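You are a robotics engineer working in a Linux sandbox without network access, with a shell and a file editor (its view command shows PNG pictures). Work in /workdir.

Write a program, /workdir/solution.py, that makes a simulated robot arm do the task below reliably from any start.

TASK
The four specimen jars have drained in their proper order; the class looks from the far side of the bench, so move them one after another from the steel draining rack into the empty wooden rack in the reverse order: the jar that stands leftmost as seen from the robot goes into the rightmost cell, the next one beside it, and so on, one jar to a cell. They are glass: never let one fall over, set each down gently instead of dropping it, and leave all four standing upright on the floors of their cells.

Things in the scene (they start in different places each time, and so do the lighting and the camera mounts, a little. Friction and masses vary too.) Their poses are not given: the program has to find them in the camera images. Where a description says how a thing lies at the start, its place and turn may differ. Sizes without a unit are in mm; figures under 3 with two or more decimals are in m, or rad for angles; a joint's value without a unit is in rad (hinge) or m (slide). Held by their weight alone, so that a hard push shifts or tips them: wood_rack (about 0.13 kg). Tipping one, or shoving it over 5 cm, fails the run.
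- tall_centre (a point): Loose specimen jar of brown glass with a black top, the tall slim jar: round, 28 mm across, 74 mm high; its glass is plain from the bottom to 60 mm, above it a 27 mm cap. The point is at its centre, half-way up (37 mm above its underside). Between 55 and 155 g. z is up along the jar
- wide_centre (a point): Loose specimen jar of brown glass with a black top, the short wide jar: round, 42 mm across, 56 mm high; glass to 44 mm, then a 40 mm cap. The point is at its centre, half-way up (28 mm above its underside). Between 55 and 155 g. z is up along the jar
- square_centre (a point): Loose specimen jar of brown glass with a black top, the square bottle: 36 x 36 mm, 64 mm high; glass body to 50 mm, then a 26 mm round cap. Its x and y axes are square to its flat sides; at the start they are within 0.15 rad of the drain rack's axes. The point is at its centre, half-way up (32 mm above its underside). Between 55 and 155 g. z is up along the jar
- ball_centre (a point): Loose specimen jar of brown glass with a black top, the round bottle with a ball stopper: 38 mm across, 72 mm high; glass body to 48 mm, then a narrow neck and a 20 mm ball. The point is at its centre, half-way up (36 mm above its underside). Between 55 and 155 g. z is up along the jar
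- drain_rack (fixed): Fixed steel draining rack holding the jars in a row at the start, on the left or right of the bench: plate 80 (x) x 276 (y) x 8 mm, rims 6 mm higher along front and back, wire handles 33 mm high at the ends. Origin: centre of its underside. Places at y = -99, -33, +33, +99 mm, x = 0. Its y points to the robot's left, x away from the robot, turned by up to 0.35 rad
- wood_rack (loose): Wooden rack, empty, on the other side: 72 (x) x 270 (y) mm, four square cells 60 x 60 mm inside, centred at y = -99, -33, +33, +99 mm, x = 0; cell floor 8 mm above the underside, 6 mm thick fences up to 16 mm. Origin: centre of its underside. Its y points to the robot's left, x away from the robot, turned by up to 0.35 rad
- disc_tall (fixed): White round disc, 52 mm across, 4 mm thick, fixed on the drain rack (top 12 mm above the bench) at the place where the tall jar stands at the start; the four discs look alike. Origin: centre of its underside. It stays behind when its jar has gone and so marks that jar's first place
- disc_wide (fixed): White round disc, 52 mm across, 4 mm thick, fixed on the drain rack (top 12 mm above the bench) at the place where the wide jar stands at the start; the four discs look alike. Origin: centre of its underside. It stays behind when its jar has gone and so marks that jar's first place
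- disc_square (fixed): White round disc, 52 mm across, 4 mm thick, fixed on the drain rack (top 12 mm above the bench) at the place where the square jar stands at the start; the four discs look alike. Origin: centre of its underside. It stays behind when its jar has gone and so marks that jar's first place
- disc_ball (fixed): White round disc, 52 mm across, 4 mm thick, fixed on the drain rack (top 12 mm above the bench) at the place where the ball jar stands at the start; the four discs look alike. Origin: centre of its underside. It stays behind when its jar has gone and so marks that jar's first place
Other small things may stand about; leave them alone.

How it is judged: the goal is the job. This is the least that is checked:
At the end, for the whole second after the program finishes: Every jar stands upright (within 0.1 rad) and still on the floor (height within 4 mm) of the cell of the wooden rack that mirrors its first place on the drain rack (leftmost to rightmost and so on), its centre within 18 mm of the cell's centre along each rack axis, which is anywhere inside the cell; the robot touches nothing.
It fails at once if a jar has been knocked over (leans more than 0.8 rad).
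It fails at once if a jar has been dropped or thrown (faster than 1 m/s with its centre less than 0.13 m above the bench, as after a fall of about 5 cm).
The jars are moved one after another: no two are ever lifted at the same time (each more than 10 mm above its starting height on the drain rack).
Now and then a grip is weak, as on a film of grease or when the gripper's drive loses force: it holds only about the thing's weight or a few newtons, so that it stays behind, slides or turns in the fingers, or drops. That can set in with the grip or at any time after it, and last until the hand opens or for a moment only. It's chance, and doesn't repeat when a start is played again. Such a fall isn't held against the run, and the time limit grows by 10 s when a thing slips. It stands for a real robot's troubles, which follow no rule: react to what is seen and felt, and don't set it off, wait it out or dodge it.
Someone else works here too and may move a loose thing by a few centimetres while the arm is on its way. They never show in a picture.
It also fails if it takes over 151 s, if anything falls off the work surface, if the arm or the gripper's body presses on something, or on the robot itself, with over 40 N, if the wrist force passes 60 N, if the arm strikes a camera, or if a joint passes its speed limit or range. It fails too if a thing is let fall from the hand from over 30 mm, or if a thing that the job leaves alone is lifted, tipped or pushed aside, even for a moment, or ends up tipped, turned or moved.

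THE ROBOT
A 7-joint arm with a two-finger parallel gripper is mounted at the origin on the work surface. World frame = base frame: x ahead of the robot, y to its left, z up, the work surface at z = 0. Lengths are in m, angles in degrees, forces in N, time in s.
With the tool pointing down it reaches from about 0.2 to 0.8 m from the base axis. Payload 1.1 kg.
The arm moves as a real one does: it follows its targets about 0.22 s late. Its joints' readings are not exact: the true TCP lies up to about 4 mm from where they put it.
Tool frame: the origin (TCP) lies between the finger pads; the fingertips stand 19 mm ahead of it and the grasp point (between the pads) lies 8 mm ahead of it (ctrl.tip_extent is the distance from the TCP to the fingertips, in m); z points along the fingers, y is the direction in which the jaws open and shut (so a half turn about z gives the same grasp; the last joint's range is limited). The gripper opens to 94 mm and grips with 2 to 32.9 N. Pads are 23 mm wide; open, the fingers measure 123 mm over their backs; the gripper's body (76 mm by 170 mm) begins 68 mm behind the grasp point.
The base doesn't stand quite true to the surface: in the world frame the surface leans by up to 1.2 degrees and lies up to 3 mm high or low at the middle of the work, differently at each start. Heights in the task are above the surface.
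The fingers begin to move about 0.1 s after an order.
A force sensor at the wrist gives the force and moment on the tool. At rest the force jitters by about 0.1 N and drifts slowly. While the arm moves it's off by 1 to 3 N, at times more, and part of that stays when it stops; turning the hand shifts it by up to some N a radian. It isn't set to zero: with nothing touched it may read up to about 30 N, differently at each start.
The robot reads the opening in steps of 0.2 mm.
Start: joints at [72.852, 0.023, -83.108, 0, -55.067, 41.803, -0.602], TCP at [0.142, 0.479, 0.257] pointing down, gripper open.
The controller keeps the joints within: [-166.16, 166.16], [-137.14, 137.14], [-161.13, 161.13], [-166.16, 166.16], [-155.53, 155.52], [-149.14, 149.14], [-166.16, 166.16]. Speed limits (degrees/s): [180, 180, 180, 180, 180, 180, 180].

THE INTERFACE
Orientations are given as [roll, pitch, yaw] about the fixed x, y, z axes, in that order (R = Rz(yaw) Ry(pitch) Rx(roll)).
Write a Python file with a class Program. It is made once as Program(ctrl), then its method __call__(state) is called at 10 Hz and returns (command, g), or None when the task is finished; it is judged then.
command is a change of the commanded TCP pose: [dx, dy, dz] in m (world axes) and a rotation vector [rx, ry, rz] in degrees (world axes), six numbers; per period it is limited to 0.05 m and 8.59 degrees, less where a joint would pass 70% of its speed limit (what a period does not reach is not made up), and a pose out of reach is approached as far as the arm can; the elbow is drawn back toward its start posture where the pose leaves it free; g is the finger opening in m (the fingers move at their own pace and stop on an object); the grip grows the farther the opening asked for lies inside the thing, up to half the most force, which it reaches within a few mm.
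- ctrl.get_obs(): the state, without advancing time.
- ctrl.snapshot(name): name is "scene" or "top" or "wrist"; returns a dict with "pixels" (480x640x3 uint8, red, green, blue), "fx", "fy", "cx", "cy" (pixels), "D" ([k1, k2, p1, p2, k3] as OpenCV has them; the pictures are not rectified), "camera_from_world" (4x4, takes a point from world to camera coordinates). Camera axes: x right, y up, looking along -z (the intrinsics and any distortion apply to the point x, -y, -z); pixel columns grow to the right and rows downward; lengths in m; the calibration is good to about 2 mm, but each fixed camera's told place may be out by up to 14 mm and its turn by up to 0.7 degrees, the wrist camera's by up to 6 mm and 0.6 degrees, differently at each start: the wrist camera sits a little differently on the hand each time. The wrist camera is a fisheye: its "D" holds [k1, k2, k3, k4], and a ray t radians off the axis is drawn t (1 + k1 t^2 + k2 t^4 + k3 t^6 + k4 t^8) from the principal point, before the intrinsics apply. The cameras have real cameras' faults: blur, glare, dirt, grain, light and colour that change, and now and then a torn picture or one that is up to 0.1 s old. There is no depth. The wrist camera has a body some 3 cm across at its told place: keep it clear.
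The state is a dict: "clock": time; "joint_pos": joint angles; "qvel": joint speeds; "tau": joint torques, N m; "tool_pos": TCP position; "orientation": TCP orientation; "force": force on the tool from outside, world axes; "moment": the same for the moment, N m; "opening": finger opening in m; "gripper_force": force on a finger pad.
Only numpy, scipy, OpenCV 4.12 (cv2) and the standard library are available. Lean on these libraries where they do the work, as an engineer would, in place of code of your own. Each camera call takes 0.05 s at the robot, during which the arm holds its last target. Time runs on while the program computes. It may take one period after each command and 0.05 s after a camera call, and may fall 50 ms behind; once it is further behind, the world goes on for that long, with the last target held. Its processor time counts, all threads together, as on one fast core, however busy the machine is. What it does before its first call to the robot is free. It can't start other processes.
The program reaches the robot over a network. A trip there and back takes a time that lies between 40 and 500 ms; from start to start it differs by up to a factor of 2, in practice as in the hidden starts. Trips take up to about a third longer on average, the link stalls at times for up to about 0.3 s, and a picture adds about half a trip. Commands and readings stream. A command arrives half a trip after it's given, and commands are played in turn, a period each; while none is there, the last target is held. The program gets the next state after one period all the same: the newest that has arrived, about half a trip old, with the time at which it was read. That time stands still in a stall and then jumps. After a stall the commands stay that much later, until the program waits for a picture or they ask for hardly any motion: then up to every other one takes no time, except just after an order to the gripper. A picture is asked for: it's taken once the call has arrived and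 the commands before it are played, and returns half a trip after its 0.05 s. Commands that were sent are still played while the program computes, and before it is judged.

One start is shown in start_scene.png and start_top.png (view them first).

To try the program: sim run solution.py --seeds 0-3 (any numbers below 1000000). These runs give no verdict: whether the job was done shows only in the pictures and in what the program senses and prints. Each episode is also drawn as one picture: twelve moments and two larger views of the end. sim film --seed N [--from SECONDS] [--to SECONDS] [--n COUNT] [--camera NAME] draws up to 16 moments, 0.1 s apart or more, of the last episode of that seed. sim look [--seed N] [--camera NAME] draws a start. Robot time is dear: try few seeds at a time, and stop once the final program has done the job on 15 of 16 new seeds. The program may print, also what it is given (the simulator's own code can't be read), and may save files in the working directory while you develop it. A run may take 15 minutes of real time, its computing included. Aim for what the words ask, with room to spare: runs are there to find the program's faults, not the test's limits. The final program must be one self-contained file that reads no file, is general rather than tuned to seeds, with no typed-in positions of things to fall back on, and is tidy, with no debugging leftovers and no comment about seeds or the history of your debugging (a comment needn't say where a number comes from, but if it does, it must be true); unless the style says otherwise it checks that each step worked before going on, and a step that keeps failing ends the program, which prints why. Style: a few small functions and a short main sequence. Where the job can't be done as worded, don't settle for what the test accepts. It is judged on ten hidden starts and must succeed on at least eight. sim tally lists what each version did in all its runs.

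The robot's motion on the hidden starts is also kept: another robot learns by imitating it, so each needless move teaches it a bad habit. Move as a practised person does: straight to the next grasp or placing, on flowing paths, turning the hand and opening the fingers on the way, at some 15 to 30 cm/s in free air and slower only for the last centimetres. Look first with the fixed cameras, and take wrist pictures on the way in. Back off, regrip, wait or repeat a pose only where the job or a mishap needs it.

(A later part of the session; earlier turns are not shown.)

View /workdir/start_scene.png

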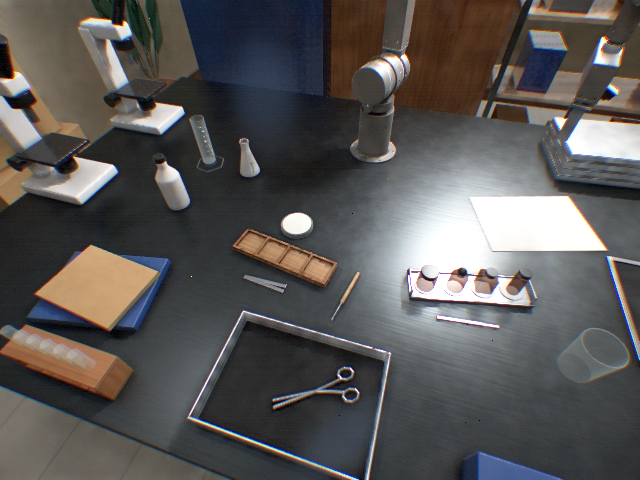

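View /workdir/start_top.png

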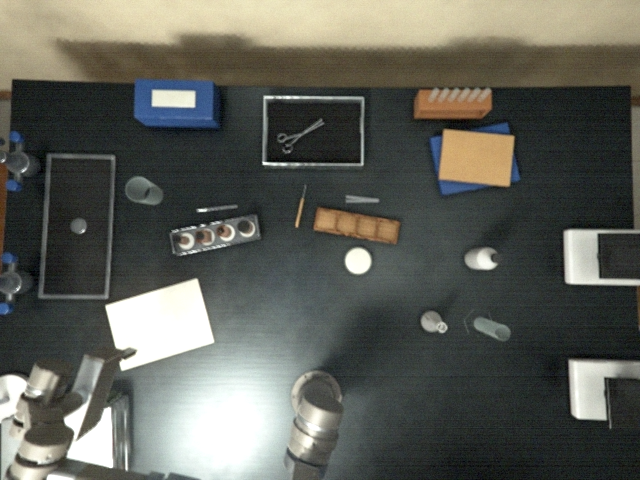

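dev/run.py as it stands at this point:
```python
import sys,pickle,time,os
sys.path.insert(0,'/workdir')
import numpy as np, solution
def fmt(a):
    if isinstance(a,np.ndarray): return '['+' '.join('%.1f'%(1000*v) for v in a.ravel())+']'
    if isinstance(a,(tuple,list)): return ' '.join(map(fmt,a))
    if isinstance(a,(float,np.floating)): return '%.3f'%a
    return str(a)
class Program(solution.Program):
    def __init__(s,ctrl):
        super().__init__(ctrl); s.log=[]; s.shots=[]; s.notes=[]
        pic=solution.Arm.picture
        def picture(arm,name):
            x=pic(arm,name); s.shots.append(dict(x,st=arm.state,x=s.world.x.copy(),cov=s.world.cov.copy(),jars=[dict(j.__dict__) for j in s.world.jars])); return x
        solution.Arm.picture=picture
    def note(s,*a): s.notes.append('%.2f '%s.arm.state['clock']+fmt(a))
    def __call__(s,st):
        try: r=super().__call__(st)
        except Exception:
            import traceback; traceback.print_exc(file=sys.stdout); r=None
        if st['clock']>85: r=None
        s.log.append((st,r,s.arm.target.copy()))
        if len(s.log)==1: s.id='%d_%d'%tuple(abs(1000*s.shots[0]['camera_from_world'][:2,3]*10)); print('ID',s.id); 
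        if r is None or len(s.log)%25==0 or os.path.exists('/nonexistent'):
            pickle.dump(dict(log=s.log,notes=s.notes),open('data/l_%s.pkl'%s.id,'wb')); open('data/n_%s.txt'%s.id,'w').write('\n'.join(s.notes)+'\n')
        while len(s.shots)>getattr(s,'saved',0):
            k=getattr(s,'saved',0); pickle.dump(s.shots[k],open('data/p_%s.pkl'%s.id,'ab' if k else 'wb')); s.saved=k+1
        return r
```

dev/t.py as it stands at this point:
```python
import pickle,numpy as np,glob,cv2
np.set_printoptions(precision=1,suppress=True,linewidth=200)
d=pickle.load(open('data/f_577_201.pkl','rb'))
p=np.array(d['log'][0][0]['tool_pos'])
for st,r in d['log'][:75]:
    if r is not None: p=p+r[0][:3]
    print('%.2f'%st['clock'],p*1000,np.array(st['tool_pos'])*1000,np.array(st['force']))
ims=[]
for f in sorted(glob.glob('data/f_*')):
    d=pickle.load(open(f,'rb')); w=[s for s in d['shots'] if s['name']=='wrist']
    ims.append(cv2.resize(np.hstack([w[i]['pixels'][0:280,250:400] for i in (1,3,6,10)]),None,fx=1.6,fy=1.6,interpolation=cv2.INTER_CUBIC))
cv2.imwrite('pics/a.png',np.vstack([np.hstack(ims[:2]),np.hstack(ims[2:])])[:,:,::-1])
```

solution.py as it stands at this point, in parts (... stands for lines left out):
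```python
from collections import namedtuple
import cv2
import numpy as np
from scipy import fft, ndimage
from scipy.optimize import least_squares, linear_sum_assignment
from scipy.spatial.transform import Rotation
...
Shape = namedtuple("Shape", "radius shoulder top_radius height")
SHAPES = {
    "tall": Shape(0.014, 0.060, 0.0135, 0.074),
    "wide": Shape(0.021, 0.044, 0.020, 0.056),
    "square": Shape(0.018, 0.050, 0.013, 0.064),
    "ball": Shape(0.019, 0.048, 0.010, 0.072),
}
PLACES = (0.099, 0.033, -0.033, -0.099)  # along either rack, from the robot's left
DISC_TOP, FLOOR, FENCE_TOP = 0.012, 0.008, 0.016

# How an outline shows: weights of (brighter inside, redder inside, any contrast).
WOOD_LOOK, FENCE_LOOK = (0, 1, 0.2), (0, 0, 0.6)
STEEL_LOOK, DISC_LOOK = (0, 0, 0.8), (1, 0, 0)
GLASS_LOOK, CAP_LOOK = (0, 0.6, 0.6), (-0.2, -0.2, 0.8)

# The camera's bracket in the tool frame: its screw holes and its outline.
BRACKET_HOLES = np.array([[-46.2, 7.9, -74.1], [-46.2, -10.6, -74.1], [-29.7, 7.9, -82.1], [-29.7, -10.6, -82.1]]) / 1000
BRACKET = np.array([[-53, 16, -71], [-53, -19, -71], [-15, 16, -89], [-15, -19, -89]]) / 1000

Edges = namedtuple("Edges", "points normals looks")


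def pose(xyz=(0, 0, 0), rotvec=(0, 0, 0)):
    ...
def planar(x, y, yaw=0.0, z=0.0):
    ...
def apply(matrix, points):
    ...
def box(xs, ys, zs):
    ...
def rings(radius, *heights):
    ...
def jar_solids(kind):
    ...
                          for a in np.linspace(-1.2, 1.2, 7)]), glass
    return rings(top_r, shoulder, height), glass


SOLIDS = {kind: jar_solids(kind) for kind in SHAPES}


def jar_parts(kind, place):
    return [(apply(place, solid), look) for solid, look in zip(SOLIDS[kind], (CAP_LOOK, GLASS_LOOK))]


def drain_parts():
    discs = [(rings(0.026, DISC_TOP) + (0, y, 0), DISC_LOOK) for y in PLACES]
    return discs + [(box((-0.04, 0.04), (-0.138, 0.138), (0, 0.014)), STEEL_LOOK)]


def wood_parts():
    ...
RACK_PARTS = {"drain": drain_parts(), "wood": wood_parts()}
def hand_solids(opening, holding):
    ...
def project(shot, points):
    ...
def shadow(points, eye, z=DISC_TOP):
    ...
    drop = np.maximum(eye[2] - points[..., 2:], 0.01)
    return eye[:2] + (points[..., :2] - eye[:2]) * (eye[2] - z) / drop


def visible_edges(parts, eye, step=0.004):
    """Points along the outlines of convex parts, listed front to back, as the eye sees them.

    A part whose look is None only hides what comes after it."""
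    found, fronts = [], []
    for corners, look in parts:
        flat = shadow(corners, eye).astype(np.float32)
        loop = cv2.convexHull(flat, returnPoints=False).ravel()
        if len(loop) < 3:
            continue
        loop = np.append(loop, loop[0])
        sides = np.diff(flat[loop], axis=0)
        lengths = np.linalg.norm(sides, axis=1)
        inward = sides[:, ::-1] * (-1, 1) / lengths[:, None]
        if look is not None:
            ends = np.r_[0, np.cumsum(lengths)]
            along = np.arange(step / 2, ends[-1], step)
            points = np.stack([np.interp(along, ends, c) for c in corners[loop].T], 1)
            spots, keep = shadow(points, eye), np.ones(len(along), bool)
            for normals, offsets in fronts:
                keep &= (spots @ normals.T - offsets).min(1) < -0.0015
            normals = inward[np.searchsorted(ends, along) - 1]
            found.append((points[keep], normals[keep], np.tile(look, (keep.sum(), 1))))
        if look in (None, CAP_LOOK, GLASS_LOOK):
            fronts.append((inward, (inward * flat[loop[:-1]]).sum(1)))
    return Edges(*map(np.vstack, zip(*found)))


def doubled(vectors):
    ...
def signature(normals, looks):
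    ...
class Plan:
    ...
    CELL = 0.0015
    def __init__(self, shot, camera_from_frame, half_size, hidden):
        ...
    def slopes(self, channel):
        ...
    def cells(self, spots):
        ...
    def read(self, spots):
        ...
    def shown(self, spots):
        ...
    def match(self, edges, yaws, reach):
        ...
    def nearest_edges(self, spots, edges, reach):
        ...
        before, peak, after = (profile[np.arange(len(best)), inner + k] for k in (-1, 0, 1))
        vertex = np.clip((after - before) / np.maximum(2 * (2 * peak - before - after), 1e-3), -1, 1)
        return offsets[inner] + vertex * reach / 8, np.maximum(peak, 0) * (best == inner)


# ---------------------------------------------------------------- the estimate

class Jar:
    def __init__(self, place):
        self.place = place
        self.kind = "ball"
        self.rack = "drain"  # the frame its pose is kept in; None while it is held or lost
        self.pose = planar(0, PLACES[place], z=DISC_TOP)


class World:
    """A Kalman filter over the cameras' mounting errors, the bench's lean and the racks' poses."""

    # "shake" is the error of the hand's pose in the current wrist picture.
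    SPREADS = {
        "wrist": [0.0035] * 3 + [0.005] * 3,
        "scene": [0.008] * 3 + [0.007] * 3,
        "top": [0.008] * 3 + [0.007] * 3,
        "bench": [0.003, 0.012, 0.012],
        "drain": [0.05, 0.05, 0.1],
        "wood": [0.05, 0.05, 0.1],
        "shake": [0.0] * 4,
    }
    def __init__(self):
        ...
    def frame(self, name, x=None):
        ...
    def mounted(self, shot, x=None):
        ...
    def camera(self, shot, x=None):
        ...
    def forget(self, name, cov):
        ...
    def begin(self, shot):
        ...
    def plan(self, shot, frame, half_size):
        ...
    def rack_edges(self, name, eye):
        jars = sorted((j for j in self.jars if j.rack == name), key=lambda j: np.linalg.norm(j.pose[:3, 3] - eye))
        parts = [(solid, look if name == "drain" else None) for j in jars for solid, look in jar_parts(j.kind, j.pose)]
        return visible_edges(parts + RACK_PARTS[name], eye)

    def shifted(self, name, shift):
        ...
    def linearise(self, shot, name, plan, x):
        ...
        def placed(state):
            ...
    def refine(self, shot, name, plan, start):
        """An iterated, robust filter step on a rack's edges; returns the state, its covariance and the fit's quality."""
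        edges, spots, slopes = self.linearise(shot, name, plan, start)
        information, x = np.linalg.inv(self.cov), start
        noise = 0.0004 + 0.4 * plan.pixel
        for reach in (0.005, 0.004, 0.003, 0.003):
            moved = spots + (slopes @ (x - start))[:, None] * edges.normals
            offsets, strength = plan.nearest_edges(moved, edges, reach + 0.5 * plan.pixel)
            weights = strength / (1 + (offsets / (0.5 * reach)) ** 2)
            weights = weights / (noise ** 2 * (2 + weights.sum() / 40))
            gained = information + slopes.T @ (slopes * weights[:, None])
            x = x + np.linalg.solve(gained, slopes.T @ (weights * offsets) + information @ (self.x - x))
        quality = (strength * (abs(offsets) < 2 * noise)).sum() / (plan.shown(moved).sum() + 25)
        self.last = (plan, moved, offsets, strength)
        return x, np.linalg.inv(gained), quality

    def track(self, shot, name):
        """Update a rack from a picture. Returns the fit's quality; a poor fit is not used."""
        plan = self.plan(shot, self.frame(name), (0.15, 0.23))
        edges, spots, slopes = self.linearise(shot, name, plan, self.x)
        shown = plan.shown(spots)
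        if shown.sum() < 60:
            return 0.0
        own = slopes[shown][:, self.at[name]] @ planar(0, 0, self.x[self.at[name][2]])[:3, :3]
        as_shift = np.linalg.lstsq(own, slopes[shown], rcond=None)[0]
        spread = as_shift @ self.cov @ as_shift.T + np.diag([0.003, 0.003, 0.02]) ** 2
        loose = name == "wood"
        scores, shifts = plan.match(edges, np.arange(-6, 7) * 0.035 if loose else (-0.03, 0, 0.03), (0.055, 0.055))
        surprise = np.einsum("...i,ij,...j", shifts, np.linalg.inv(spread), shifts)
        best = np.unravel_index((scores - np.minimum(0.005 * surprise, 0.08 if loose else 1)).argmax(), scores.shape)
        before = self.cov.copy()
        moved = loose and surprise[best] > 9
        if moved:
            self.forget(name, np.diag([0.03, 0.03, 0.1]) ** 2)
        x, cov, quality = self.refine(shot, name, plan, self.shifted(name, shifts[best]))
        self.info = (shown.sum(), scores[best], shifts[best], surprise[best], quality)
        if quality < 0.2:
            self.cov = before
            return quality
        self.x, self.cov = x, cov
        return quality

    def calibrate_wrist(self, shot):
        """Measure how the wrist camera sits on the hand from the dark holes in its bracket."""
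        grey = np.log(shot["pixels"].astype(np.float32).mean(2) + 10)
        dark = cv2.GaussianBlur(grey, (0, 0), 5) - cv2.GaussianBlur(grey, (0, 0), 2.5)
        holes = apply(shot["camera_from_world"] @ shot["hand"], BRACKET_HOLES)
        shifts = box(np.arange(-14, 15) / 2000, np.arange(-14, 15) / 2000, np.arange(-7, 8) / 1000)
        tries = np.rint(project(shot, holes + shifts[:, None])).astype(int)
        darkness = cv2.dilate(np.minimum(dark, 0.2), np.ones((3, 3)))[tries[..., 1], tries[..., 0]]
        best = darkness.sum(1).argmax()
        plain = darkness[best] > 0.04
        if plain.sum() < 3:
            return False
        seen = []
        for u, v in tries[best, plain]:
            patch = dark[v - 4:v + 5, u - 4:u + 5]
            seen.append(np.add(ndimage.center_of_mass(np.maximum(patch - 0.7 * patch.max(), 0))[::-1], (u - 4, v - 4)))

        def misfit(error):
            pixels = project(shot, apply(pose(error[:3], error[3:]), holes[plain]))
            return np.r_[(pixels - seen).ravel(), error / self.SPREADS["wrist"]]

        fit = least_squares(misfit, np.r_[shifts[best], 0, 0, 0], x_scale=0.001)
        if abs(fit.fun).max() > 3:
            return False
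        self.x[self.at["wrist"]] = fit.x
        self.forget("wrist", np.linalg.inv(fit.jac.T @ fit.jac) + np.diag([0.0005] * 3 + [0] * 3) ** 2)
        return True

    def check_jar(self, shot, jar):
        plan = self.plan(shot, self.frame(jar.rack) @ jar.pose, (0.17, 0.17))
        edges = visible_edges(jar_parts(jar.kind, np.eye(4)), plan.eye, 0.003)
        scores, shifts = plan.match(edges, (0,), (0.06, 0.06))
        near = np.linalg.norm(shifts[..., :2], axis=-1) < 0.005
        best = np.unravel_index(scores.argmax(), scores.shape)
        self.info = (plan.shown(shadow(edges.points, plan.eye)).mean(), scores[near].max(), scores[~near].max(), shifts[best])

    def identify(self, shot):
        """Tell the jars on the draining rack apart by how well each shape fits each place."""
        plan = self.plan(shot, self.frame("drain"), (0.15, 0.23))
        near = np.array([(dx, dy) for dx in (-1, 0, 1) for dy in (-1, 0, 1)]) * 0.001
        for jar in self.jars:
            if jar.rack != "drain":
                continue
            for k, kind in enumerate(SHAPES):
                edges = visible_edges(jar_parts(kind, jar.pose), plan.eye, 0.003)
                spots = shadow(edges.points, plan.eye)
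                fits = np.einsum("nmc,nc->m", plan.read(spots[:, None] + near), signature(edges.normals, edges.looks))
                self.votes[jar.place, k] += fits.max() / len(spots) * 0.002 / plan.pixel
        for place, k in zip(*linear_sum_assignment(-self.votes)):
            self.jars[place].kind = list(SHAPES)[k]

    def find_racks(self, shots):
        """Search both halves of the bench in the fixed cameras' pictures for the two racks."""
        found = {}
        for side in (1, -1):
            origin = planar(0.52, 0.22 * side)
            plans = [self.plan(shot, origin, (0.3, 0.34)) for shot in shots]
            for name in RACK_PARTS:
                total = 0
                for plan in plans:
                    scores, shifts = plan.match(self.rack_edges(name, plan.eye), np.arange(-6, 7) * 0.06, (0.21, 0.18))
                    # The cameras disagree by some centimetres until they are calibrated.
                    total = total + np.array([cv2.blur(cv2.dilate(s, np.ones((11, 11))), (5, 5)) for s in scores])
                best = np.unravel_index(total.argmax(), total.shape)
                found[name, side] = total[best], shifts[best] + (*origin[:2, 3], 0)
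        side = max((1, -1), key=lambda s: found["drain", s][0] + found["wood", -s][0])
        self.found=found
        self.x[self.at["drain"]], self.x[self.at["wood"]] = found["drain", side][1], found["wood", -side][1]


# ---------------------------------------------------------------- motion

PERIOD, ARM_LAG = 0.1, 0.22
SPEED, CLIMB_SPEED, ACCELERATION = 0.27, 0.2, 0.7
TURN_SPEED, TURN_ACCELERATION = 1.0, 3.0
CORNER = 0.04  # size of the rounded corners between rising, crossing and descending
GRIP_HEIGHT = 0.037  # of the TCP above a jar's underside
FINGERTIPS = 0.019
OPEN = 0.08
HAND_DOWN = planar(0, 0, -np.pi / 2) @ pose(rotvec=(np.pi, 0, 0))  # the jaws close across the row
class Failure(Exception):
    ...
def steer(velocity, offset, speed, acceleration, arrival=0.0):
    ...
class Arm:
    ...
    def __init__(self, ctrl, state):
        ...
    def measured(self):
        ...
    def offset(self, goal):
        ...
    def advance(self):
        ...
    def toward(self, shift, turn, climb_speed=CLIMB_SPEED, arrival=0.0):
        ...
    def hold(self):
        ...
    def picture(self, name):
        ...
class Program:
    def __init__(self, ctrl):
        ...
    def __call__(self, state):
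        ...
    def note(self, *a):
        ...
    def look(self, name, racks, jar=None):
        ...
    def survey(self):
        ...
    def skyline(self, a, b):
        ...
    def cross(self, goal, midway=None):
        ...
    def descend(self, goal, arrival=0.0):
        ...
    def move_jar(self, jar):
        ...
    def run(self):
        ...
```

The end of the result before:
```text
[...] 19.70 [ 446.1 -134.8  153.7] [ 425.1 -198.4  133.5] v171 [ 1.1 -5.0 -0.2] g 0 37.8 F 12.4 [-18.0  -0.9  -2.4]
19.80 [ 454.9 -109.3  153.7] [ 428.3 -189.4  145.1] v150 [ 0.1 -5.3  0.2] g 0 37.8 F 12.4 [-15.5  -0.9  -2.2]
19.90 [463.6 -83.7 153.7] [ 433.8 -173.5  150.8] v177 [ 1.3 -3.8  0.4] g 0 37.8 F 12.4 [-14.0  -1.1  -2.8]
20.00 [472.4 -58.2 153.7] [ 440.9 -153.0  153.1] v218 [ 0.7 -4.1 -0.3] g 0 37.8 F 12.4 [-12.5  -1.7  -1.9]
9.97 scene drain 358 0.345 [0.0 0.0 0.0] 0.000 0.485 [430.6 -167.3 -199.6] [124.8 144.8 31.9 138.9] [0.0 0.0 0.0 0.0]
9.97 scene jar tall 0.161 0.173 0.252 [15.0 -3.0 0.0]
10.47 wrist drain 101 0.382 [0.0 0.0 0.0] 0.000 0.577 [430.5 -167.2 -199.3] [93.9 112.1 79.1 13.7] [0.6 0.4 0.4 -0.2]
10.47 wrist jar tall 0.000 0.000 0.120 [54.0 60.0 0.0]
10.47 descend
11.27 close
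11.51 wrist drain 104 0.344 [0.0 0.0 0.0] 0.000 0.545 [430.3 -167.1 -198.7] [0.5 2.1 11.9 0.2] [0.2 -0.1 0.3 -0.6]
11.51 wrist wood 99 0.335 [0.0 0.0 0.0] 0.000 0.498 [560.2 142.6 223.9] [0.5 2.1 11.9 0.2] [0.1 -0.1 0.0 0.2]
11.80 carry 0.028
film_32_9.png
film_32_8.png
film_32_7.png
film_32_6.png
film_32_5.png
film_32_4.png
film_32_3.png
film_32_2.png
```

```bash
cd /workdir; cat > dev/ps.py <<'E'
import sys;sys.path.insert(0,'/workdir')
import pickle,numpy as np,cv2
def shots(i):
    f=open('data/p_%s.pkl'%i,'rb');o=[]
    while True:
        try:o.append(pickle.load(f))
        except EOFError:return o
def sheet(ims,n,fn):
    ims=ims+[ims[0]*0]*(-len(ims)%n)
    cv2.imwrite(fn,np.vstack([np.hstack(ims[i:i+n]) for i in range(0,len(ims),n)]))
if __name__=='__main__':
    ims=[]
    for a in sys.argv[1:]:
        i,t0,t1=a.split(':')
        for s in shots(i):
            if float(t0)<=s['st']['clock']<=float(t1):
                im=s['pixels'][:,:,::-1]
                im=cv2.resize(im[130:370,160:560] if s['name']!='wrist' else im[40:340,70:570],(640,384),interpolation=cv2.INTER_CUBIC)
                cv2.putText(im,'%s %.1f'%(i,s['st']['clock']),(5,20),0,.6,(0,255,255),2); ims.append(im)
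    sheet(ims[:15],3,'pics/a.png')
E
python3 dev/ps.py 1859_3524:4:9.2 1990_3293:11.5:17.2 1729_3326:9:11; sim film --seed 3 --from 6.2 --to 7.7 --n 16
```

View /workdir/pics/a.png

```text
picture: /workdir/pics/part_0_3.png
```

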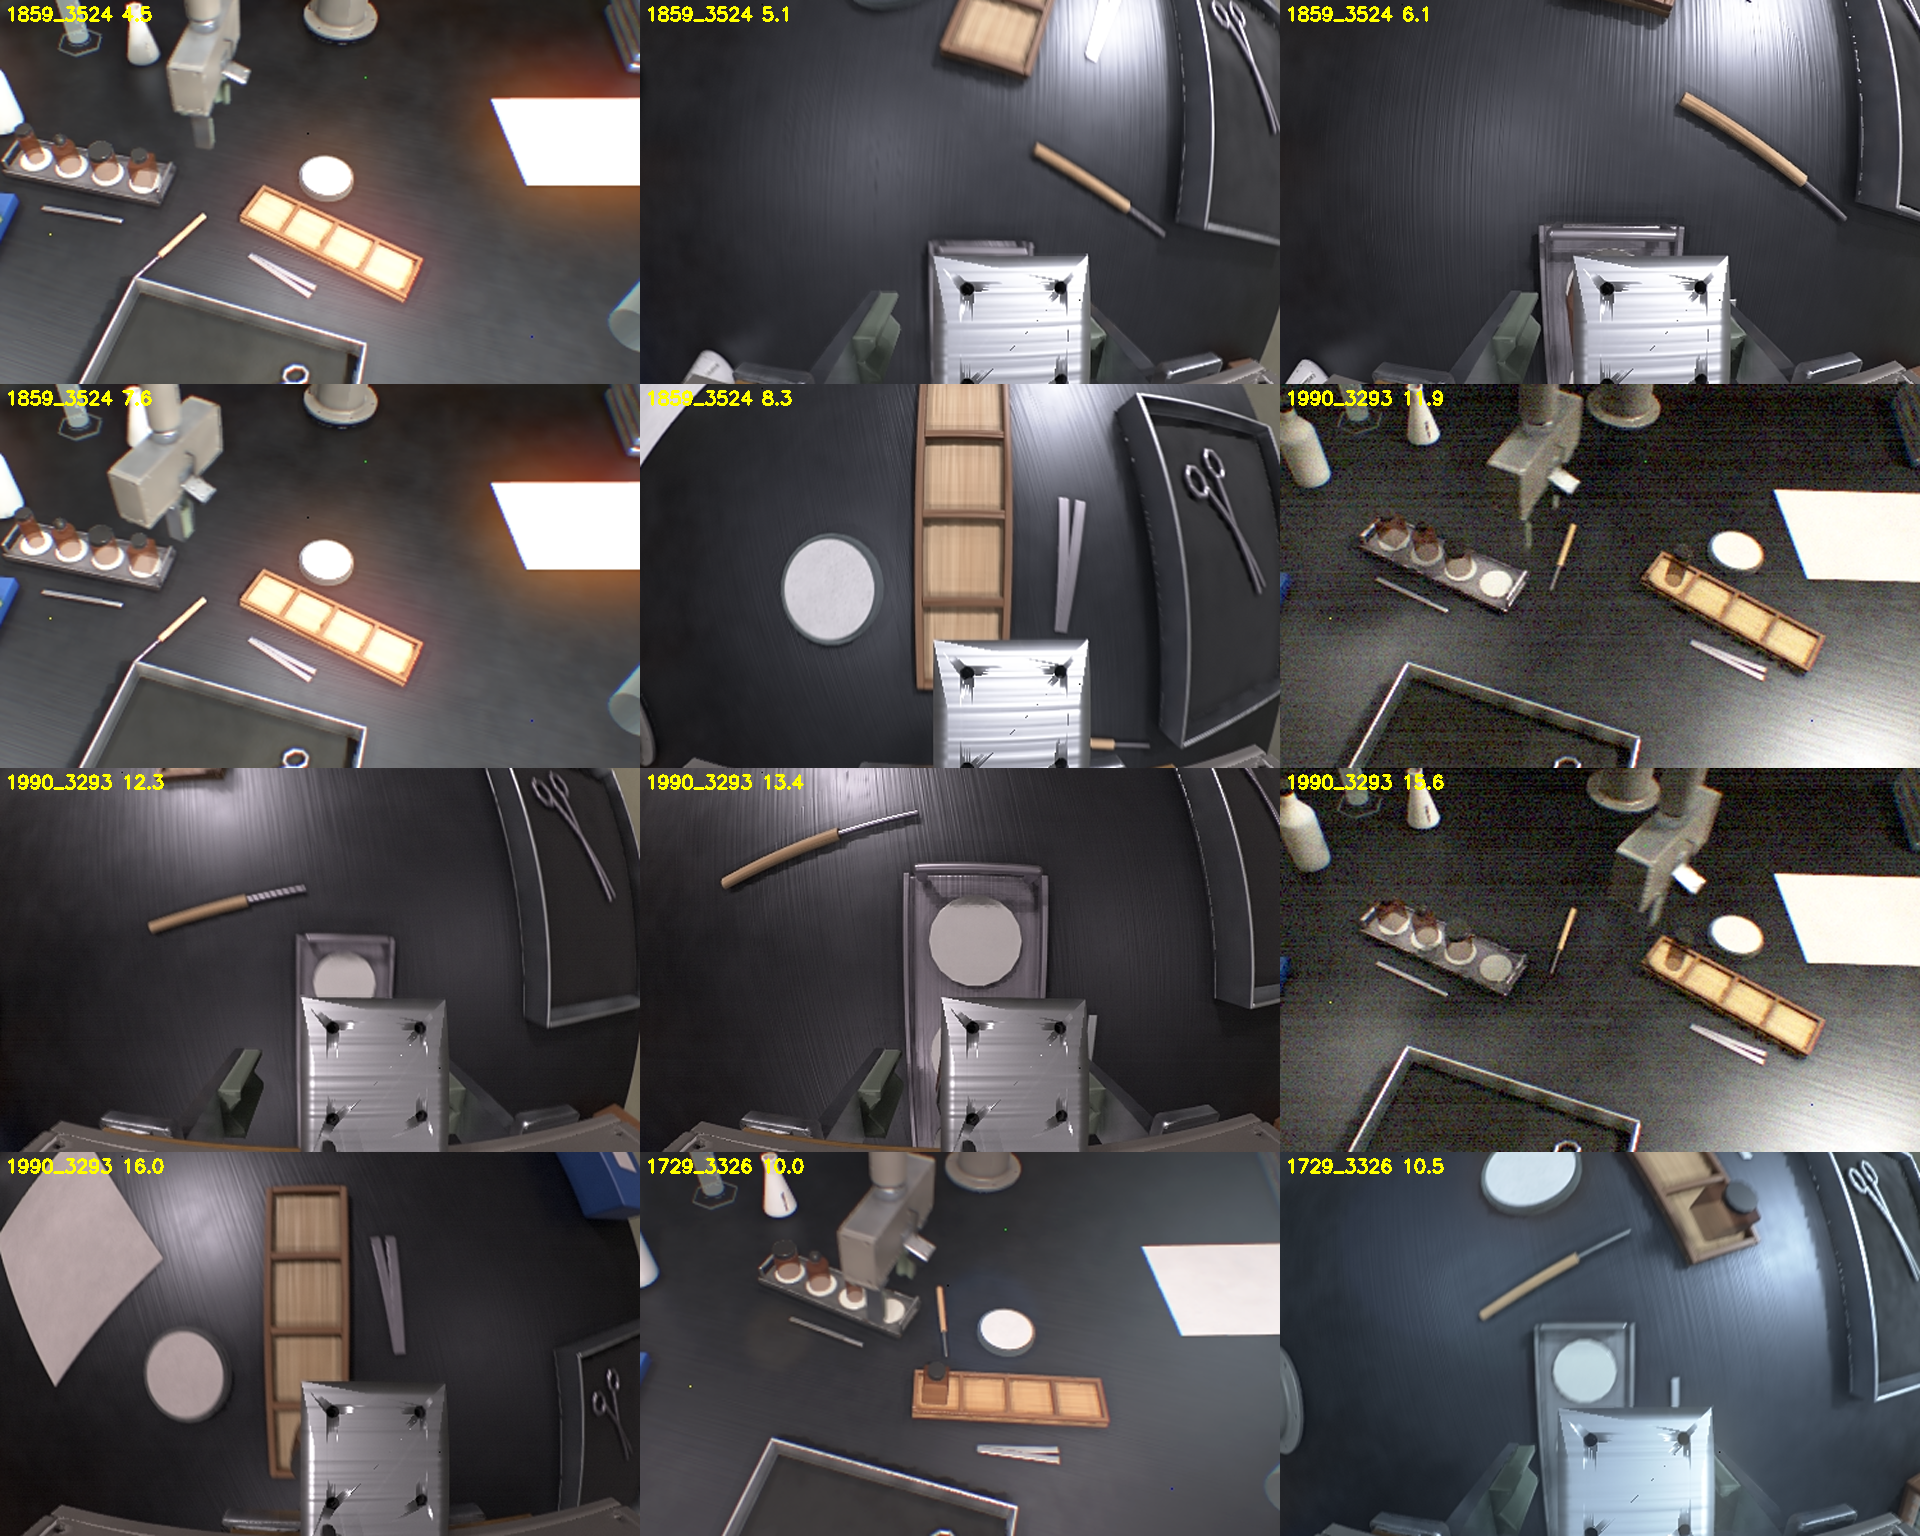

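```bash
cd /workdir; cp solution.py dev/v1.py; python3 - <<'E'
s=open('solution.py').read()
def rep(a,b):
    global s
    assert a in s,a
    s=s.replace(a,b)
def between(a,b): return s[s.index(a):s.index(b,s.index(a))]
s='''"""Move four specimen jars from the draining rack into the wooden rack, in the reverse order.

The racks and jars are found by matching their outlines in the pictures. One Kalman filter joins
what the three cameras see, and calibrates them as it goes. The hand grips each jar across the row,
carries it over in one arch and sets it down by touch, feeling all the while whether the grip holds.
"""
'''+s
rep('''GLASS_LOOK, CAP_LOOK = (0, 0.6, 0.6), (-0.2, -0.2, 0.8)''','''GLASS_LOOK, CAP_LOOK = (0, 0.6, 0.6), (-0.2, -0.2, 0.8)
GLASS_ON_WOOD_LOOK = (-0.6, 0, 0.5)''')
rep(between('def jar_parts','def drain_parts'),'''def jar_parts(kind, place, looks=(CAP_LOOK, GLASS_LOOK)):
    return [(apply(place, solid), look) for solid, look in zip(SOLIDS[kind], looks)]


''')
rep('''        if look in (None, CAP_LOOK, GLASS_LOOK):''','''        if np.ptp(corners[:, 2]) > 0.005:''')
rep('''    A part whose look is None only hides what comes after it."""''','''    Parts that are not flat hide what comes after them; a look of None does only that."""''')
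rep(between('class Jar:','class World'),'''class Jar:
    def __init__(self, place):
        self.place = place
        self.kind = "ball"  # stands in for any jar until they have been told apart
        self.disc = planar(0, PLACES[place], z=DISC_TOP)
        self.cell = planar(0, PLACES[3 - place], z=FLOOR)
        self.rack, self.pose = "drain", self.disc  # its pose in a rack's frame; no rack while in the hand

    @property
    def at_home(self):
        return self.rack == "drain" and self.pose is self.disc


''')
rep('''        parts = [(solid, look if name == "drain" else None)''','''        parts = [(solid, look if j.at_home else None)''')
rep('''        self.last = (plan, moved, offsets, strength)
''','')
rep('        self.found=found\n','')
rep('''        """Update a rack from a picture. Returns the fit's quality; a poor fit is not used."""''','''        """Update a rack from a picture; returns whether it was seen well enough for that."""''')
rep('''        if shown.sum() < 60:
            return 0.0
''','''        if shown.sum() < 50:
            return False
''')
rep(between('''        before = self.cov.copy()''','    def calibrate_wrist'),'''        before = self.cov.copy()
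        moved = loose and surprise[best] > 9
        if moved:
            self.forget(name, np.diag([0.03, 0.03, 0.1]) ** 2)
        x, cov, quality = self.refine(shot, name, plan, self.shifted(name, shifts[best]))
        self.info = (shown.sum(), scores[best], shifts[best], surprise[best], quality) #DBG
        seen = quality > (0.3 if moved else 0.22)
        self.x, self.cov = (x, cov) if seen else (self.x, before)
        return seen

''')
rep(between('    def check_jar','    def identify'),'''    def standing(self, spot, yaw=None):
        """The rack whose frame suits a jar that stands at a point of the world, and its pose in that frame."""
        local = {name: apply(np.linalg.inv(self.frame(name)), spot) for name in RACK_PARTS}
        name = min(local, key=lambda n: np.linalg.norm(local[n][:2]))
        x, y, _ = local[name]
        z = FLOOR if abs(x) < 0.045 and abs(y) < 0.14 else 0.0
        if name == "drain" and min(np.hypot(x, y - place) for place in PLACES) < 0.03:
            z = DISC_TOP
        turn = 0 if yaw is None else (yaw - self.x[self.at[name][2]] + np.pi / 4) % (np.pi / 2) - np.pi / 4
        return name, planar(x, y, turn, z)

    def jar_frame(self, jar):
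        return self.frame(jar.rack) @ jar.pose

    def match_jar(self, shot, jar, reach, turning=False):
        """Scores of a jar's outline around its supposed place, the poses tried, and the share of it in view."""
        frame = self.jar_frame(jar)
        plan = self.plan(shot, frame, (reach + 0.11, reach + 0.11))
        glass = GLASS_ON_WOOD_LOOK if jar.rack == "wood" and jar.pose[2, 3] > 0 else GLASS_LOOK
        edges = visible_edges(jar_parts(jar.kind, np.eye(4), (CAP_LOOK, glass)), plan.eye, 0.003)
        yaws = np.arange(-3, 4) * np.pi / 14 if turning and jar.kind == "square" else (0,)
        scores, shifts = plan.match(edges, yaws, (reach, reach))
        for other in self.jars:
            if other.rack and other is not jar:
                taken = apply(np.linalg.inv(frame), self.jar_frame(other)[:3, 3])
                scores[np.linalg.norm(shifts[..., :2] - taken[:2], axis=-1) < 0.03] = 0
        return scores, shifts, plan.shown(shadow(edges.points, plan.eye)).mean()

    def shift_jar(self, jar, shift):
        frame = self.jar_frame(jar) @ planar(*shift)
        yaw = np.arctan2(frame[1, 0], frame[0, 0]) if jar.kind == "square" else None
        jar.rack, jar.pose = self.standing(frame[:3, 3], yaw)

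    def track_jar(self, shot, jar):
        """Follow a jar that may have been pushed. True if it is seen, False if it is gone, None if hidden."""
        scores, shifts, shown = self.match_jar(shot, jar, 0.05)
        here = scores[np.linalg.norm(shifts[..., :2], axis=-1) < 0.005].max()
        self.info = (shown, here, scores.max(), shifts.reshape(-1, 3)[scores.argmax()]) #DBG
        if shown < 0.5:
            return None
        if scores.max() > max(1.25 * here + 0.02, JAR_SCORE):
            self.shift_jar(jar, shifts.reshape(-1, 3)[scores.argmax()])
            return self.settle_jar([shot], jar, 0.012) > JAR_SCORE
        return bool(here > 0.6 * JAR_SCORE)

    def settle_jar(self, shots, jar, reach):
        """Move a jar to where the pictures together show it best; returns the score there."""
        matches = [self.match_jar(shot, jar, reach, turning=True) for shot in shots]
        total = sum(np.maximum(scores, 0) ** 2 for scores, _, _ in matches)
        self.shift_jar(jar, matches[0][1].reshape(-1, 3)[total.argmax()])
        return np.sqrt(total.max())

''')
rep('''# The camera's bracket''','''JAR_SCORE = 0.16  # the least mean edge strength of a jar's outline that counts as finding it

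# The camera's bracket''')
rep('''            if jar.rack != "drain":
                continue
''','')
s=s[:s.index('# ---------------------------------------------------------------- motion')]+'''# ---------------------------------------------------------------- the arm

PERIOD, ARM_LAG = 0.1, 0.22
SPEED, CLIMB_SPEED, ACCELERATION = 0.27, 0.2, 0.7
TURN_SPEED, TURN_ACCELERATION = 1.0, 3.0
CORNER = 0.04  # size of the rounded corners between rising, crossing and descending
FINGERTIPS = 0.019  # ahead of the TCP
GRIP_HEIGHT = 0.037  # of the TCP above a jar's underside
OPEN, SHUT = 0.08, 0.0
FIRM, TOUCH = 14.0, 3.0  # N: the pad force of a sound grip; the push that tells of contact
GRIP = planar(0, 0, -np.pi / 2, GRIP_HEIGHT) @ pose(rotvec=(np.pi, 0, 0))  # jaws across the row


def steer(velocity, offset, speed, acceleration, arrival=0.0):
    """The next velocity on the way to a goal: speed up, cruise, and brake in time."""
    distance = np.linalg.norm(offset)
    change = acceleration * PERIOD
    braking = np.sqrt(arrival ** 2 + change ** 2 / 4 + 2 * acceleration * distance) - change / 2
    wanted = offset * min(speed, braking, distance / PERIOD) / max(distance, 1e-9)
    excess = np.linalg.norm(wanted - velocity)
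    limit = change * (1.5 if wanted @ velocity < velocity @ velocity else 1)
    return velocity + (wanted - velocity) * min(1, limit / max(excess, 1e-9))


class Arm:
    """Keeps the commanded pose and moves it smoothly, one command per period."""

    def __init__(self, ctrl, state):
        self.ctrl, self.state = ctrl, state
        self.target = self.measured()
        self.velocity, self.spin = np.zeros(3), np.zeros(3)
        self.opening = OPEN
        self.holding = False
        self.slide = 0.0  # how far the held jar may have slid down
        self.tool_from_camera = None

    def measured(self):
        turn = Rotation.from_euler("xyz", self.state["orientation"], degrees=True)
        return pose(self.state["tool_pos"], turn.as_rotvec())

    def offset(self, goal):
        """Shift and turn from the commanded pose to a goal."""
        return goal[:3, 3] - self.target[:3, 3], cv2.Rodrigues(goal[:3, :3] @ self.target[:3, :3].T)[0].ravel()

    def command(self, shift, turn):
        self.target[:3, 3] += shift
        self.target[:3, :3] = pose(rotvec=turn)[:3, :3] @ self.target[:3, :3]
        return np.r_[shift, np.degrees(turn)], self.opening

    def toward(self, shift, turn, climb_speed=CLIMB_SPEED, arrival=0.0):
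        self.velocity[:2] = steer(self.velocity[:2], shift[:2], SPEED, ACCELERATION)
        self.velocity[2:] = steer(self.velocity[2:], shift[2:], climb_speed, ACCELERATION, arrival)
        self.spin = steer(self.spin, turn, TURN_SPEED, TURN_ACCELERATION)
        return self.command(self.velocity * PERIOD, self.spin * PERIOD)

    def hold(self):
        self.velocity[:], self.spin[:] = 0, 0
        return self.command(np.zeros(3), np.zeros(3))

    def stop_pressing(self):
        """Stop, and take back whatever descent the hand has not made yet."""
        self.hold()
        ahead = self.offset(self.measured())[0][2] - 0.001
        return self.command(np.array([0, 0, np.clip(ahead, 0, 0.03)]), np.zeros(3))

    def rise(self, z):
        """Come to rest no lower than a height."""
        z = max(z, self.target[2, 3])
        while z - self.target[2, 3] > 0.001 or np.linalg.norm(self.velocity) > 0.02:
            yield self.toward(np.array([0, 0, max(z - self.target[2, 3], 0)]), np.zeros(3))
        for _ in range(3):
            yield self.hold()

    def picture(self, name):
        """A snapshot, with the hand's pose, motion and shape at that moment."""
        shot = dict(self.ctrl.snapshot(name), name=name)
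        shot["camera_from_world"] = np.array(shot["camera_from_world"], float)
        self.state = self.ctrl.get_obs()
        hand = self.measured()
        if name == "wrist":
            if self.tool_from_camera is None:
                self.tool_from_camera = np.linalg.inv(shot["camera_from_world"] @ hand)
            hand = np.linalg.inv(self.tool_from_camera @ shot["camera_from_world"])
        shift, turn = self.offset(hand)
        return dict(shot, hand=hand, twist=np.r_[shift, turn[2]] / ARM_LAG,
                    solids=hand_solids(self.state["opening"], self.holding))


# ---------------------------------------------------------------- the job

class Failure(Exception):
    """The job cannot go on."""


class WeakGrip(Exception):
    """The grip gave way while the jar was still over the place it came from."""


class JarLost(Exception):
    """The jar is neither in the hand nor known to be where it was."""


class Program:
    def __init__(self, ctrl):
        self.ctrl, self.arm, self.world = ctrl, None, World()
        self.steps = self.run()

    def __call__(self, state):
        self.arm = self.arm or Arm(self.ctrl, state)
        self.arm.state = state
        try:
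            return next(self.steps, None)
        except Failure as failure:
            print("Stopped:", failure)
            return None

    def note(self, *a): #DBG
        pass #DBG

    def run(self):
        self.survey()
        for jar in self.world.jars:
            yield from self.move_jar(jar)
        yield from self.arm.rise(self.skyline(self.arm.target, self.arm.target) + FINGERTIPS + 0.025)
        self.report()

    def move_jar(self, jar):
        """Take a jar to its cell, starting afresh after a mishap."""
        beside_it = False
        for _ in range(5):
            try:
                if not beside_it:
                    yield from self.go_to_jar(jar)
                beside_it = False
                yield from self.grip(jar)
                yield from self.carry(jar)
                return
            except WeakGrip:
                print(f"The grip on the {jar.kind} jar was weak: gripping again.")
                beside_it = True
            except JarLost as mishap:
                print(f"The {jar.kind} jar {mishap}: looking for it.")
                yield from self.find_jar(jar)
                if jar.rack == "wood" and abs(jar.pose - jar.cell)[:2, 3].max() < 0.031 - SHAPES[jar.kind].radius:
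                    return
        raise Failure(f"the {jar.kind} jar could not be moved in five tries")

    # ---- looking

    def look(self, camera, *racks):
        """Take a picture and update racks from it; returns it and whether they were all seen."""
        shot = self.arm.picture(camera)
        self.world.begin(shot)
        seen = []
        for rack in racks:
            self.world.info = None #DBG
            seen.append(self.world.track(shot, rack))
            self.note(camera, rack, self.world.info, self.world.x[self.world.at[rack]], self.world.x[-4:]) #DBG
        return shot, all(seen)

    def look_at_jar(self, camera, jar):
        shot, _ = self.look(camera, jar.rack)
        seen = self.world.track_jar(shot, jar)
        self.note(camera, "jar", jar.kind, self.world.info, seen) #DBG
        return seen

    def survey(self):
        """Find the racks with the fixed cameras and tell the jars apart."""
        for _ in range(4):
            world = self.world = World()
            shots = [self.arm.picture(camera) for camera in ("scene", "top", "wrist")]
            ok = world.calibrate_wrist(shots[2])
            self.note("holes", ok, world.x[:6]) #DBG
            world.find_racks(shots[:2])
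            seen = set()
            for shot in shots:
                world.begin(shot)
                for rack in RACK_PARTS:
                    world.info = None #DBG
                    if world.track(shot, rack):
                        seen.add(rack)
                    self.note(shot["name"], rack, world.info) #DBG
                world.identify(shot)
            if len(seen) == 2:
                return
        raise Failure("the two racks were not found in the pictures")

    def find_jar(self, jar):
        """Stop, open the hand, and search around the place where the jar left it."""
        arm, world = self.arm, self.world
        held, arm.holding, arm.slide, arm.opening = arm.holding, False, 0.0, OPEN
        here = arm.measured()
        if held:
            origin = world.frame(self.origin[0]) @ self.origin[1]
            stayed = np.linalg.norm((here - origin)[:2, 3]) < 0.03
            jar.rack, jar.pose = self.origin if stayed else world.standing(here[:3, 3])
            if stayed:
                return
        if arm.velocity[2] < 0:
            yield arm.stop_pressing()
        yield from arm.rise(0.22)
        guess = jar.rack, jar.pose
        for _ in range(3):
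            jar.rack, jar.pose = guess
            shots = [self.look(camera, *RACK_PARTS)[0] for camera in ("scene", "top", "wrist")]
            world.settle_jar(shots[:2], jar, 0.12)
            world.settle_jar(shots, jar, 0.02)
            score = world.settle_jar(shots, jar, 0.01)
            self.note("find", score, jar.rack, jar.pose[:3, 3]) #DBG
            if score > 1.3 * JAR_SCORE:
                return
        raise Failure(f"the {jar.kind} jar is not standing anywhere near where it was lost")

    def report(self):
        shot, _ = self.look("scene", "wood")
        for jar in self.world.jars:
            seen = self.world.track_jar(shot, jar)
            self.note("end", "jar", jar.kind, self.world.info, seen) #DBG
            off = np.linalg.norm((self.world.jar_frame(jar) - self.world.frame("wood") @ jar.cell)[:2, 3])
            verdict = "hidden by the hand" if seen is None else "seen there" if seen and off < 0.018 else "NOT seen there"
            print(f"The {jar.kind} jar went to cell {4 - jar.place} from the left: {verdict}.")

    # ---- moving

    def skyline(self, start, end):
        """Height of the highest thing near the line between two poses."""
        world, a, along = self.world, start[:2, 3], (end - start)[:2, 3]
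        top = max(world.frame(rack)[2, 3] for rack in RACK_PARTS) + 0.033
        for jar in world.jars:
            if jar.rack:
                foot = world.jar_frame(jar)[:3, 3]
                share = np.clip((foot[:2] - a) @ along / (along @ along + 1e-9), 0, 1)
                if np.linalg.norm(foot[:2] - a - share * along) < 0.085:
                    top = max(top, foot[2] + SHAPES[jar.kind].height)
        return top

    def cross(self, goal, errands):
        """Rise, cross over everything in the way and curve down to just above the goal's neighbours.

        Each errand (distance, function) is run once the goal is that near."""
        arm, start = self.arm, self.arm.target.copy()
        below = GRIP_HEIGHT if arm.holding else FINGERTIPS
        while True:
            end = goal()
            height = self.skyline(start, end) + below + max(0.028, arm.slide + 0.008)
            hover = self.skyline(end, end) + below + max(0.012, arm.slide + 0.005)
            shift, turn = arm.offset(end)
            far, z = np.linalg.norm(shift[:2]), arm.target[2, 3]
            if errands and far < errands[0][0]:
                errands.pop(0)[1]()
            elif far < 0.004 and z < hover + 0.004 and np.linalg.norm(turn) < 0.04:
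                return
            elif far < CORNER and z > hover - 0.005:
                yield arm.toward(np.r_[shift[:2], hover - z], turn, arrival=0.15)
            elif height - z > np.clip(0.55 * (height - start[2, 3]), 0.005, CORNER) and np.linalg.norm((arm.target - start)[:2, 3]) < 0.005:
                yield arm.toward(np.array([0, 0, height - z]), np.zeros(3))
            else:
                arm.opening = SHUT if arm.holding else OPEN
                glide = np.clip(SPEED * (z - height) / max(far - CORNER, 0.01), 0.02, CLIMB_SPEED)
                yield arm.toward(np.r_[shift[:2], height - z], turn, CLIMB_SPEED if z < height else glide)

    def home_in(self, goal, look, errands=()):
        """Cross to a goal, checking on the way in that it has not moved; returns whether it was seen."""
        for _ in range(4):
            seen = []
            yield from self.cross(goal, [*errands, (0.07, lambda: seen.append(look("scene")))])
            aimed, errands = goal(), ()
            seen.append(look("wrist"))
            if not any(seen):
                seen.append(look("scene"))
            if np.linalg.norm((goal() - aimed)[:2, 3]) < 0.008:
                return any(seen) or False not in seen
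        raise Failure("the goal kept moving")

    def descend(self, goal, slow=0.0, beyond=0.0):
        """Go down to a goal, or slowly beyond it, until something is touched; returns whether it was.

        The last `slow` metres above the goal are taken at the pace of feeling for a surface."""
        arm, pushes, heights = self.arm, [], []
        while True:
            pushes.append(arm.state["force"][2])
            heights.append(arm.state["tool_pos"][2])
            push = pushes[-1] - np.median(pushes[-8:])
            stalled = len(heights) > 1 and heights[-2] - heights[-1] < 0.0015
            if push > 3 * TOUCH or (push > TOUCH and stalled):
                return True
            shift, turn = arm.offset(goal())
            above, aside = -shift[2], np.linalg.norm(shift[:2])
            if above + beyond < 0.0003 and aside < 0.0005:
                return False
            speed = np.clip(3.5 * (above - slow) + 0.02, 0.02 if above > 0.002 else 0.012, 0.16)
            shift[2] = 0 if aside > 0.008 else shift[2] - beyond
            yield arm.toward(shift, turn, speed)

    # ---- handling a jar

    def go_to_jar(self, jar):
        # Before the first grip the wrist camera has not yet seen the racks from near by.
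        errands = [(0.2, lambda: self.look("wrist", *RACK_PARTS))] if jar.place == 0 else []
        self.note("fetch") #DBG
        there = yield from self.home_in(lambda: self.world.jar_frame(jar) @ GRIP,
                                        lambda camera: self.look_at_jar(camera, jar), errands)
        if not there and not jar.at_home:
            raise JarLost("is not where it was seen")

    def grip(self, jar):
        arm = self.arm
        self.note("descend") #DBG
        if (yield from self.descend(lambda: self.world.jar_frame(jar) @ GRIP)):
            yield arm.stop_pressing()
            raise JarLost("was in the fingers' way")
        yield arm.hold()
        arm.opening = SHUT
        yield arm.hold()
        self.look("wrist", *RACK_PARTS)
        for _ in range(15):
            yield arm.hold()
            if arm.state["gripper_force"] > 1 or arm.state["opening"] < 0.01:
                break
        if arm.state["gripper_force"] < FIRM:
            yield arm.hold()
        self.note("gripped", jar.kind, arm.state["opening"] * 1000, arm.state["gripper_force"]) #DBG
        if not 0.024 < arm.state["opening"] < 0.055:
            raise JarLost("was not between the fingers")

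    def carry(self, jar):
        """Lift the gripped jar and stand it in its cell, or back in its place if the grip is weak."""
        arm, world = self.arm, self.world
        self.origin = rack, place = jar.rack, jar.pose
        grasp, width = arm.measured(), arm.state["opening"]
        arm.holding, jar.rack = True, None

        def at_cell():
            high = grasp[2, 3] - (world.frame(rack) @ place @ GRIP)[2, 3]
            return pose((0, 0, high)) @ world.frame("wood") @ jar.cell @ GRIP

        try:
            yield from self.feeling(self.place(at_cell), jar, width, grasp)
        except WeakGrip:
            self.note("weak", arm.state["opening"] * 1000, arm.state["gripper_force"]) #DBG
            yield arm.hold()
            yield from self.feeling(self.descend(lambda: grasp, arm.slide, 0.002), jar, width)
            jar.rack = rack
            yield from self.release(jar)
            raise
        jar.rack, jar.pose = "wood", jar.cell
        yield from self.release(jar)

    def feeling(self, steps, jar, width, grasp=None):
        """Play a motion with a jar in the hand, minding the grip before every step."""
        arm, shape = self.arm, SHAPES[jar.kind]
        while True:
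            opening, force = arm.state["opening"], arm.state["gripper_force"]
            if opening < 2 * shape.top_radius - 0.004:
                self.note("lost", opening * 1000, force) #DBG
                raise JarLost("slipped out of the hand")
            off_the_glass = opening < min(width, 2 * shape.radius) - 0.0012
            if force < FIRM or off_the_glass:
                last_hold = shape.height if off_the_glass else shape.shoulder
                arm.slide = max(arm.slide, last_hold - GRIP_HEIGHT + FINGERTIPS)
                if grasp is not None and np.linalg.norm(arm.offset(grasp)[0][:2]) < 0.025:
                    raise WeakGrip
            step = next(steps, None)
            if step is None:
                return
            yield step

    def place(self, at_cell):
        """Bring the held jar to its cell and lower it until it stands on the floor."""
        arm = self.arm
        for _ in range(3):
            yield from self.home_in(at_cell, lambda camera: self.look(camera, "wood")[1])
            self.note("lower") #DBG
            touched = yield from self.descend(at_cell, arm.slide + 0.002, 0.009)
            early = (arm.measured() - at_cell())[2, 3]
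            self.note("touch", touched, early * 1000, arm.slide) #DBG
            if not touched or early < 0.005:
                return
            # Either the jar has slid down in the fingers, or the rack has moved and this is a fence.
            yield arm.stop_pressing()
            self.look("scene", "wood")
            self.look("wrist", "wood")
            if np.linalg.norm(arm.offset(at_cell())[0][:2]) < 0.006:
                return
        raise Failure("the jar keeps landing on a fence of the wooden rack")

    def release(self, jar):
        arm = self.arm
        arm.opening = min(arm.state["opening"], 0.05) + 0.022 if arm.slide == 0 else OPEN
        yield arm.stop_pressing()
        arm.holding, arm.slide = False, 0.0
        self.look("wrist", jar.rack)
        for _ in range(20):
            if arm.state["opening"] > arm.opening - 0.012:
                return
            yield arm.hold()
        raise Failure("the fingers do not open")
'''
open('solution.py','w').write(s)
E
cat > dev/sm.py <<'E'
import pickle,sys,glob,os,numpy as np
for f in sorted(glob.glob('data/l_*'),key=os.path.getmtime)[-int(sys.argv[1]):]:
    d=pickle.load(open(f,'rb')); print('==',f[7:-4])
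    L=d['log']; seg=[];cur=[]
    for st,r,T in L:
        if r is not None and r[1]<=0.001: cur.append(st)
        elif cur: seg.append(cur);cur=[]
    for c in seg:
        c=[s for s in c if s['clock']>c[0]['clock']+.7]
        if not c: continue
        o=np.array([s['opening'] for s in c])*1000;F=np.array([s['gripper_force'] for s in c])
        if np.ptp(o)>.5 or F.min()<15: print('  grip %.1f-%.1f open %.1f..%.1f F %.1f..%.1f onset %.1f'%(c[0]['clock'],c[-1]['clock'],o.min(),o.max(),F.min(),F.max(),c[np.argmax(F<15)]['clock']))
    for n in d['notes']:
        w=n.split()
        if w[1] in('scene','wrist') and w[2] in('wood','drain'):
            if w[3]!='None' and (float(w[8])>7 or float(w[9])<.3): print('  ',n)
        elif len(w)>2 and w[2]=='jar':
            if w[-1]=='False' or (w[-1]=='True' and float(w[6])>float(w[5])): print('  ',n)
        elif w[1]=='holes' and w[2]!='True' or w[1] in('weak','lost','find'): print('  ',n)
    print('   touch',[' '.join(n.split()[2:4])[:-2] for n in d['notes'] if 'touch' in n], 'end',[n.split()[5] for n in d['notes'] if ' end ' in n],[' '.join(n.split()[2:4])[:-2] for n in d['notes'] if 'gripped' in n])
E
mkdir -p old; mv data/[lnp]_* old/; sim run dev/run.py --seeds 2-9 | grep -v -E "drawn|printed|seen there"; python3 dev/sm.py 8
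```

```text
seed 2: ran (38.61 s, 1.98 s of it while the program computed)
  peaks (forces smoothed over 0.04 s; joint_speed as a share of its limit): {'wrist_N': 15.68, 'joint_speed': 0.17}
    ID 1907_3404
    The ball jar went to cell 3 from the left: hidden by the hand.
    The tall jar went to cell 2 from the left: hidden by the hand.
seed 3: ran (37.97 s, 2.49 s of it while the program computed)
  peaks (forces smoothed over 0.04 s; joint_speed as a share of its limit): {'wrist_N': 12.42, 'joint_speed': 0.35}
    ID 1859_3524
    The tall jar went to cell 1 from the left: hidden by the hand.
seed 4: ran (38.44 s, 2.49 s of it while the program computed)
  peaks (forces smoothed over 0.04 s; joint_speed as a share of its limit): {'wrist_N': 10.67, 'joint_speed': 0.17}
    ID 1436_2984
    The grip on the tall jar was weak: gripping again.
    The wide jar went to cell 3 from the left: hidden by the hand.
    The square jar went to cell 2 from the left: hidden by the hand.
seed 5: ran (38.82 s, 2.32 s of it while the program computed)
  peaks (forces smoothed over 0.04 s; joint_speed as a share of its limit): {'wrist_N': 14.04, 'joint_speed': 0.26}
    ID 1990_3293
seed 6: ran (37.73 s, 2.78 s of it while the program computed)
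  peaks (forces smoothed over 0.04 s; joint_speed as a share of its limit): {'wrist_N': 9.85, 'joint_speed': 0.29}
    ID 1543_3342
    The ball jar went to cell 3 from the left: hidden by the hand.
    The wide jar went to cell 2 from the left: hidden by the hand.
seed 7: ran (38.13 s, 3.16 s of it while the program computed)
  peaks (forces smoothed over 0.04 s; joint_speed as a share of its limit): {'wrist_N': 12.36, 'joint_speed': 0.24}
    ID 1729_3326
    The grip on the wide jar was weak: gripping again.
seed 8: ran (36.08 s, 1.81 s of it while the program computed)
  peaks (forces smoothed over 0.04 s; joint_speed as a share of its limit): {'wrist_N': 15.75, 'joint_speed': 0.43}
    ID 1841_3004
seed 9: ran (35.73 s, 1.91 s of it while the program computed)
  peaks (forces smoothed over 0.04 s; joint_speed as a share of its limit): {'wrist_N': 9.95, 'joint_speed': 0.43}
    ID 1701_3208
8 run
== 1859_3524
   touch ['True -0.6', 'True -0.4', 'True -0.6', 'True -0.7'] end ['0.212', '0.224', '0.297', '0.290'] ['square 36.1', 'wide 41.6', 'ball 37.5', 'tall 27.5']
== 1990_3293
   touch ['True -0.1', 'True -0.1', 'True -0.2', 'True -0.2'] end ['0.183', '0.190', '0.195', '0.285'] ['tall 27.5', 'wide 41.6', 'ball 37.5', 'square 36.1']
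== 1436_2984
  grip 5.3-6.5 open 27.7..27.7 F 11.1..11.3 onset 5.3
   5.28 weak 27.738 11.331
   touch ['True -0.6', 'True -0.5', 'True -0.4', 'True 0.0'] end ['0.261', '0.282', '0.265', '0.339'] ['tall 27.5', 'tall 27.5', 'wide 41.6', 'square 36.5', 'ball 37.5']
== 1907_3404
   touch ['True -1.8', 'True 0.3', 'True -3.7', 'True 0.8'] end ['0.211', '0.331', '0.282', '0.313'] ['wide 41.6', 'ball 37.5', 'tall 27.5', 'square 35.9']
== 1543_3342
   touch ['True -2.7', 'True 0.0', 'False -4.6', 'True 0.2'] end ['0.184', '0.273', '0.296', '0.271'] ['square 36.3', 'ball 37.5', 'wide 41.6', 'tall 27.5']
== 1729_3326
  grip 28.7-29.8 open 41.6..41.8 F 5.2..16.4 onset 28.7
   28.63 weak 41.808 7.881
   touch ['True 2.1', 'True 2.0', 'True 1.5', 'True 1.0'] end ['0.231', '0.285', '0.251', '0.319'] ['square 37.9', 'tall 27.5', 'ball 37.5', 'wide 41.6', 'wide 41.6']
== 1701_3208
   touch ['True -1.1', 'True -0.5', 'True -0.3', 'True 0.1'] end ['0.214', '0.285', '0.232', '0.324'] ['wide 41.6', 'ball 37.5', 'square 37.3', 'tall 27.5']
== 1841_3004
   34.69 end jar ball 1.000 0.257 0.290 [3.0 -6.0 0.0] True
   34.69 end jar square 0.807 0.183 0.282 [0.0 -9.0 0.0] True
   34.69 end jar wide 0.683 0.237 0.266 [0.0 -6.0 0.0] True
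   34.69 end jar tall 0.839 0.268 0.282 [0.0 -6.0 0.0] True
   touch ['True 1.2', 'True 0.8', 'True 0.9', 'True 0.5'] end ['0.257', '0.183', '0.237', '0.268'] ['ball 37.5', 'square 36.1', 'wide 41.6', 'tall 27.5']
```

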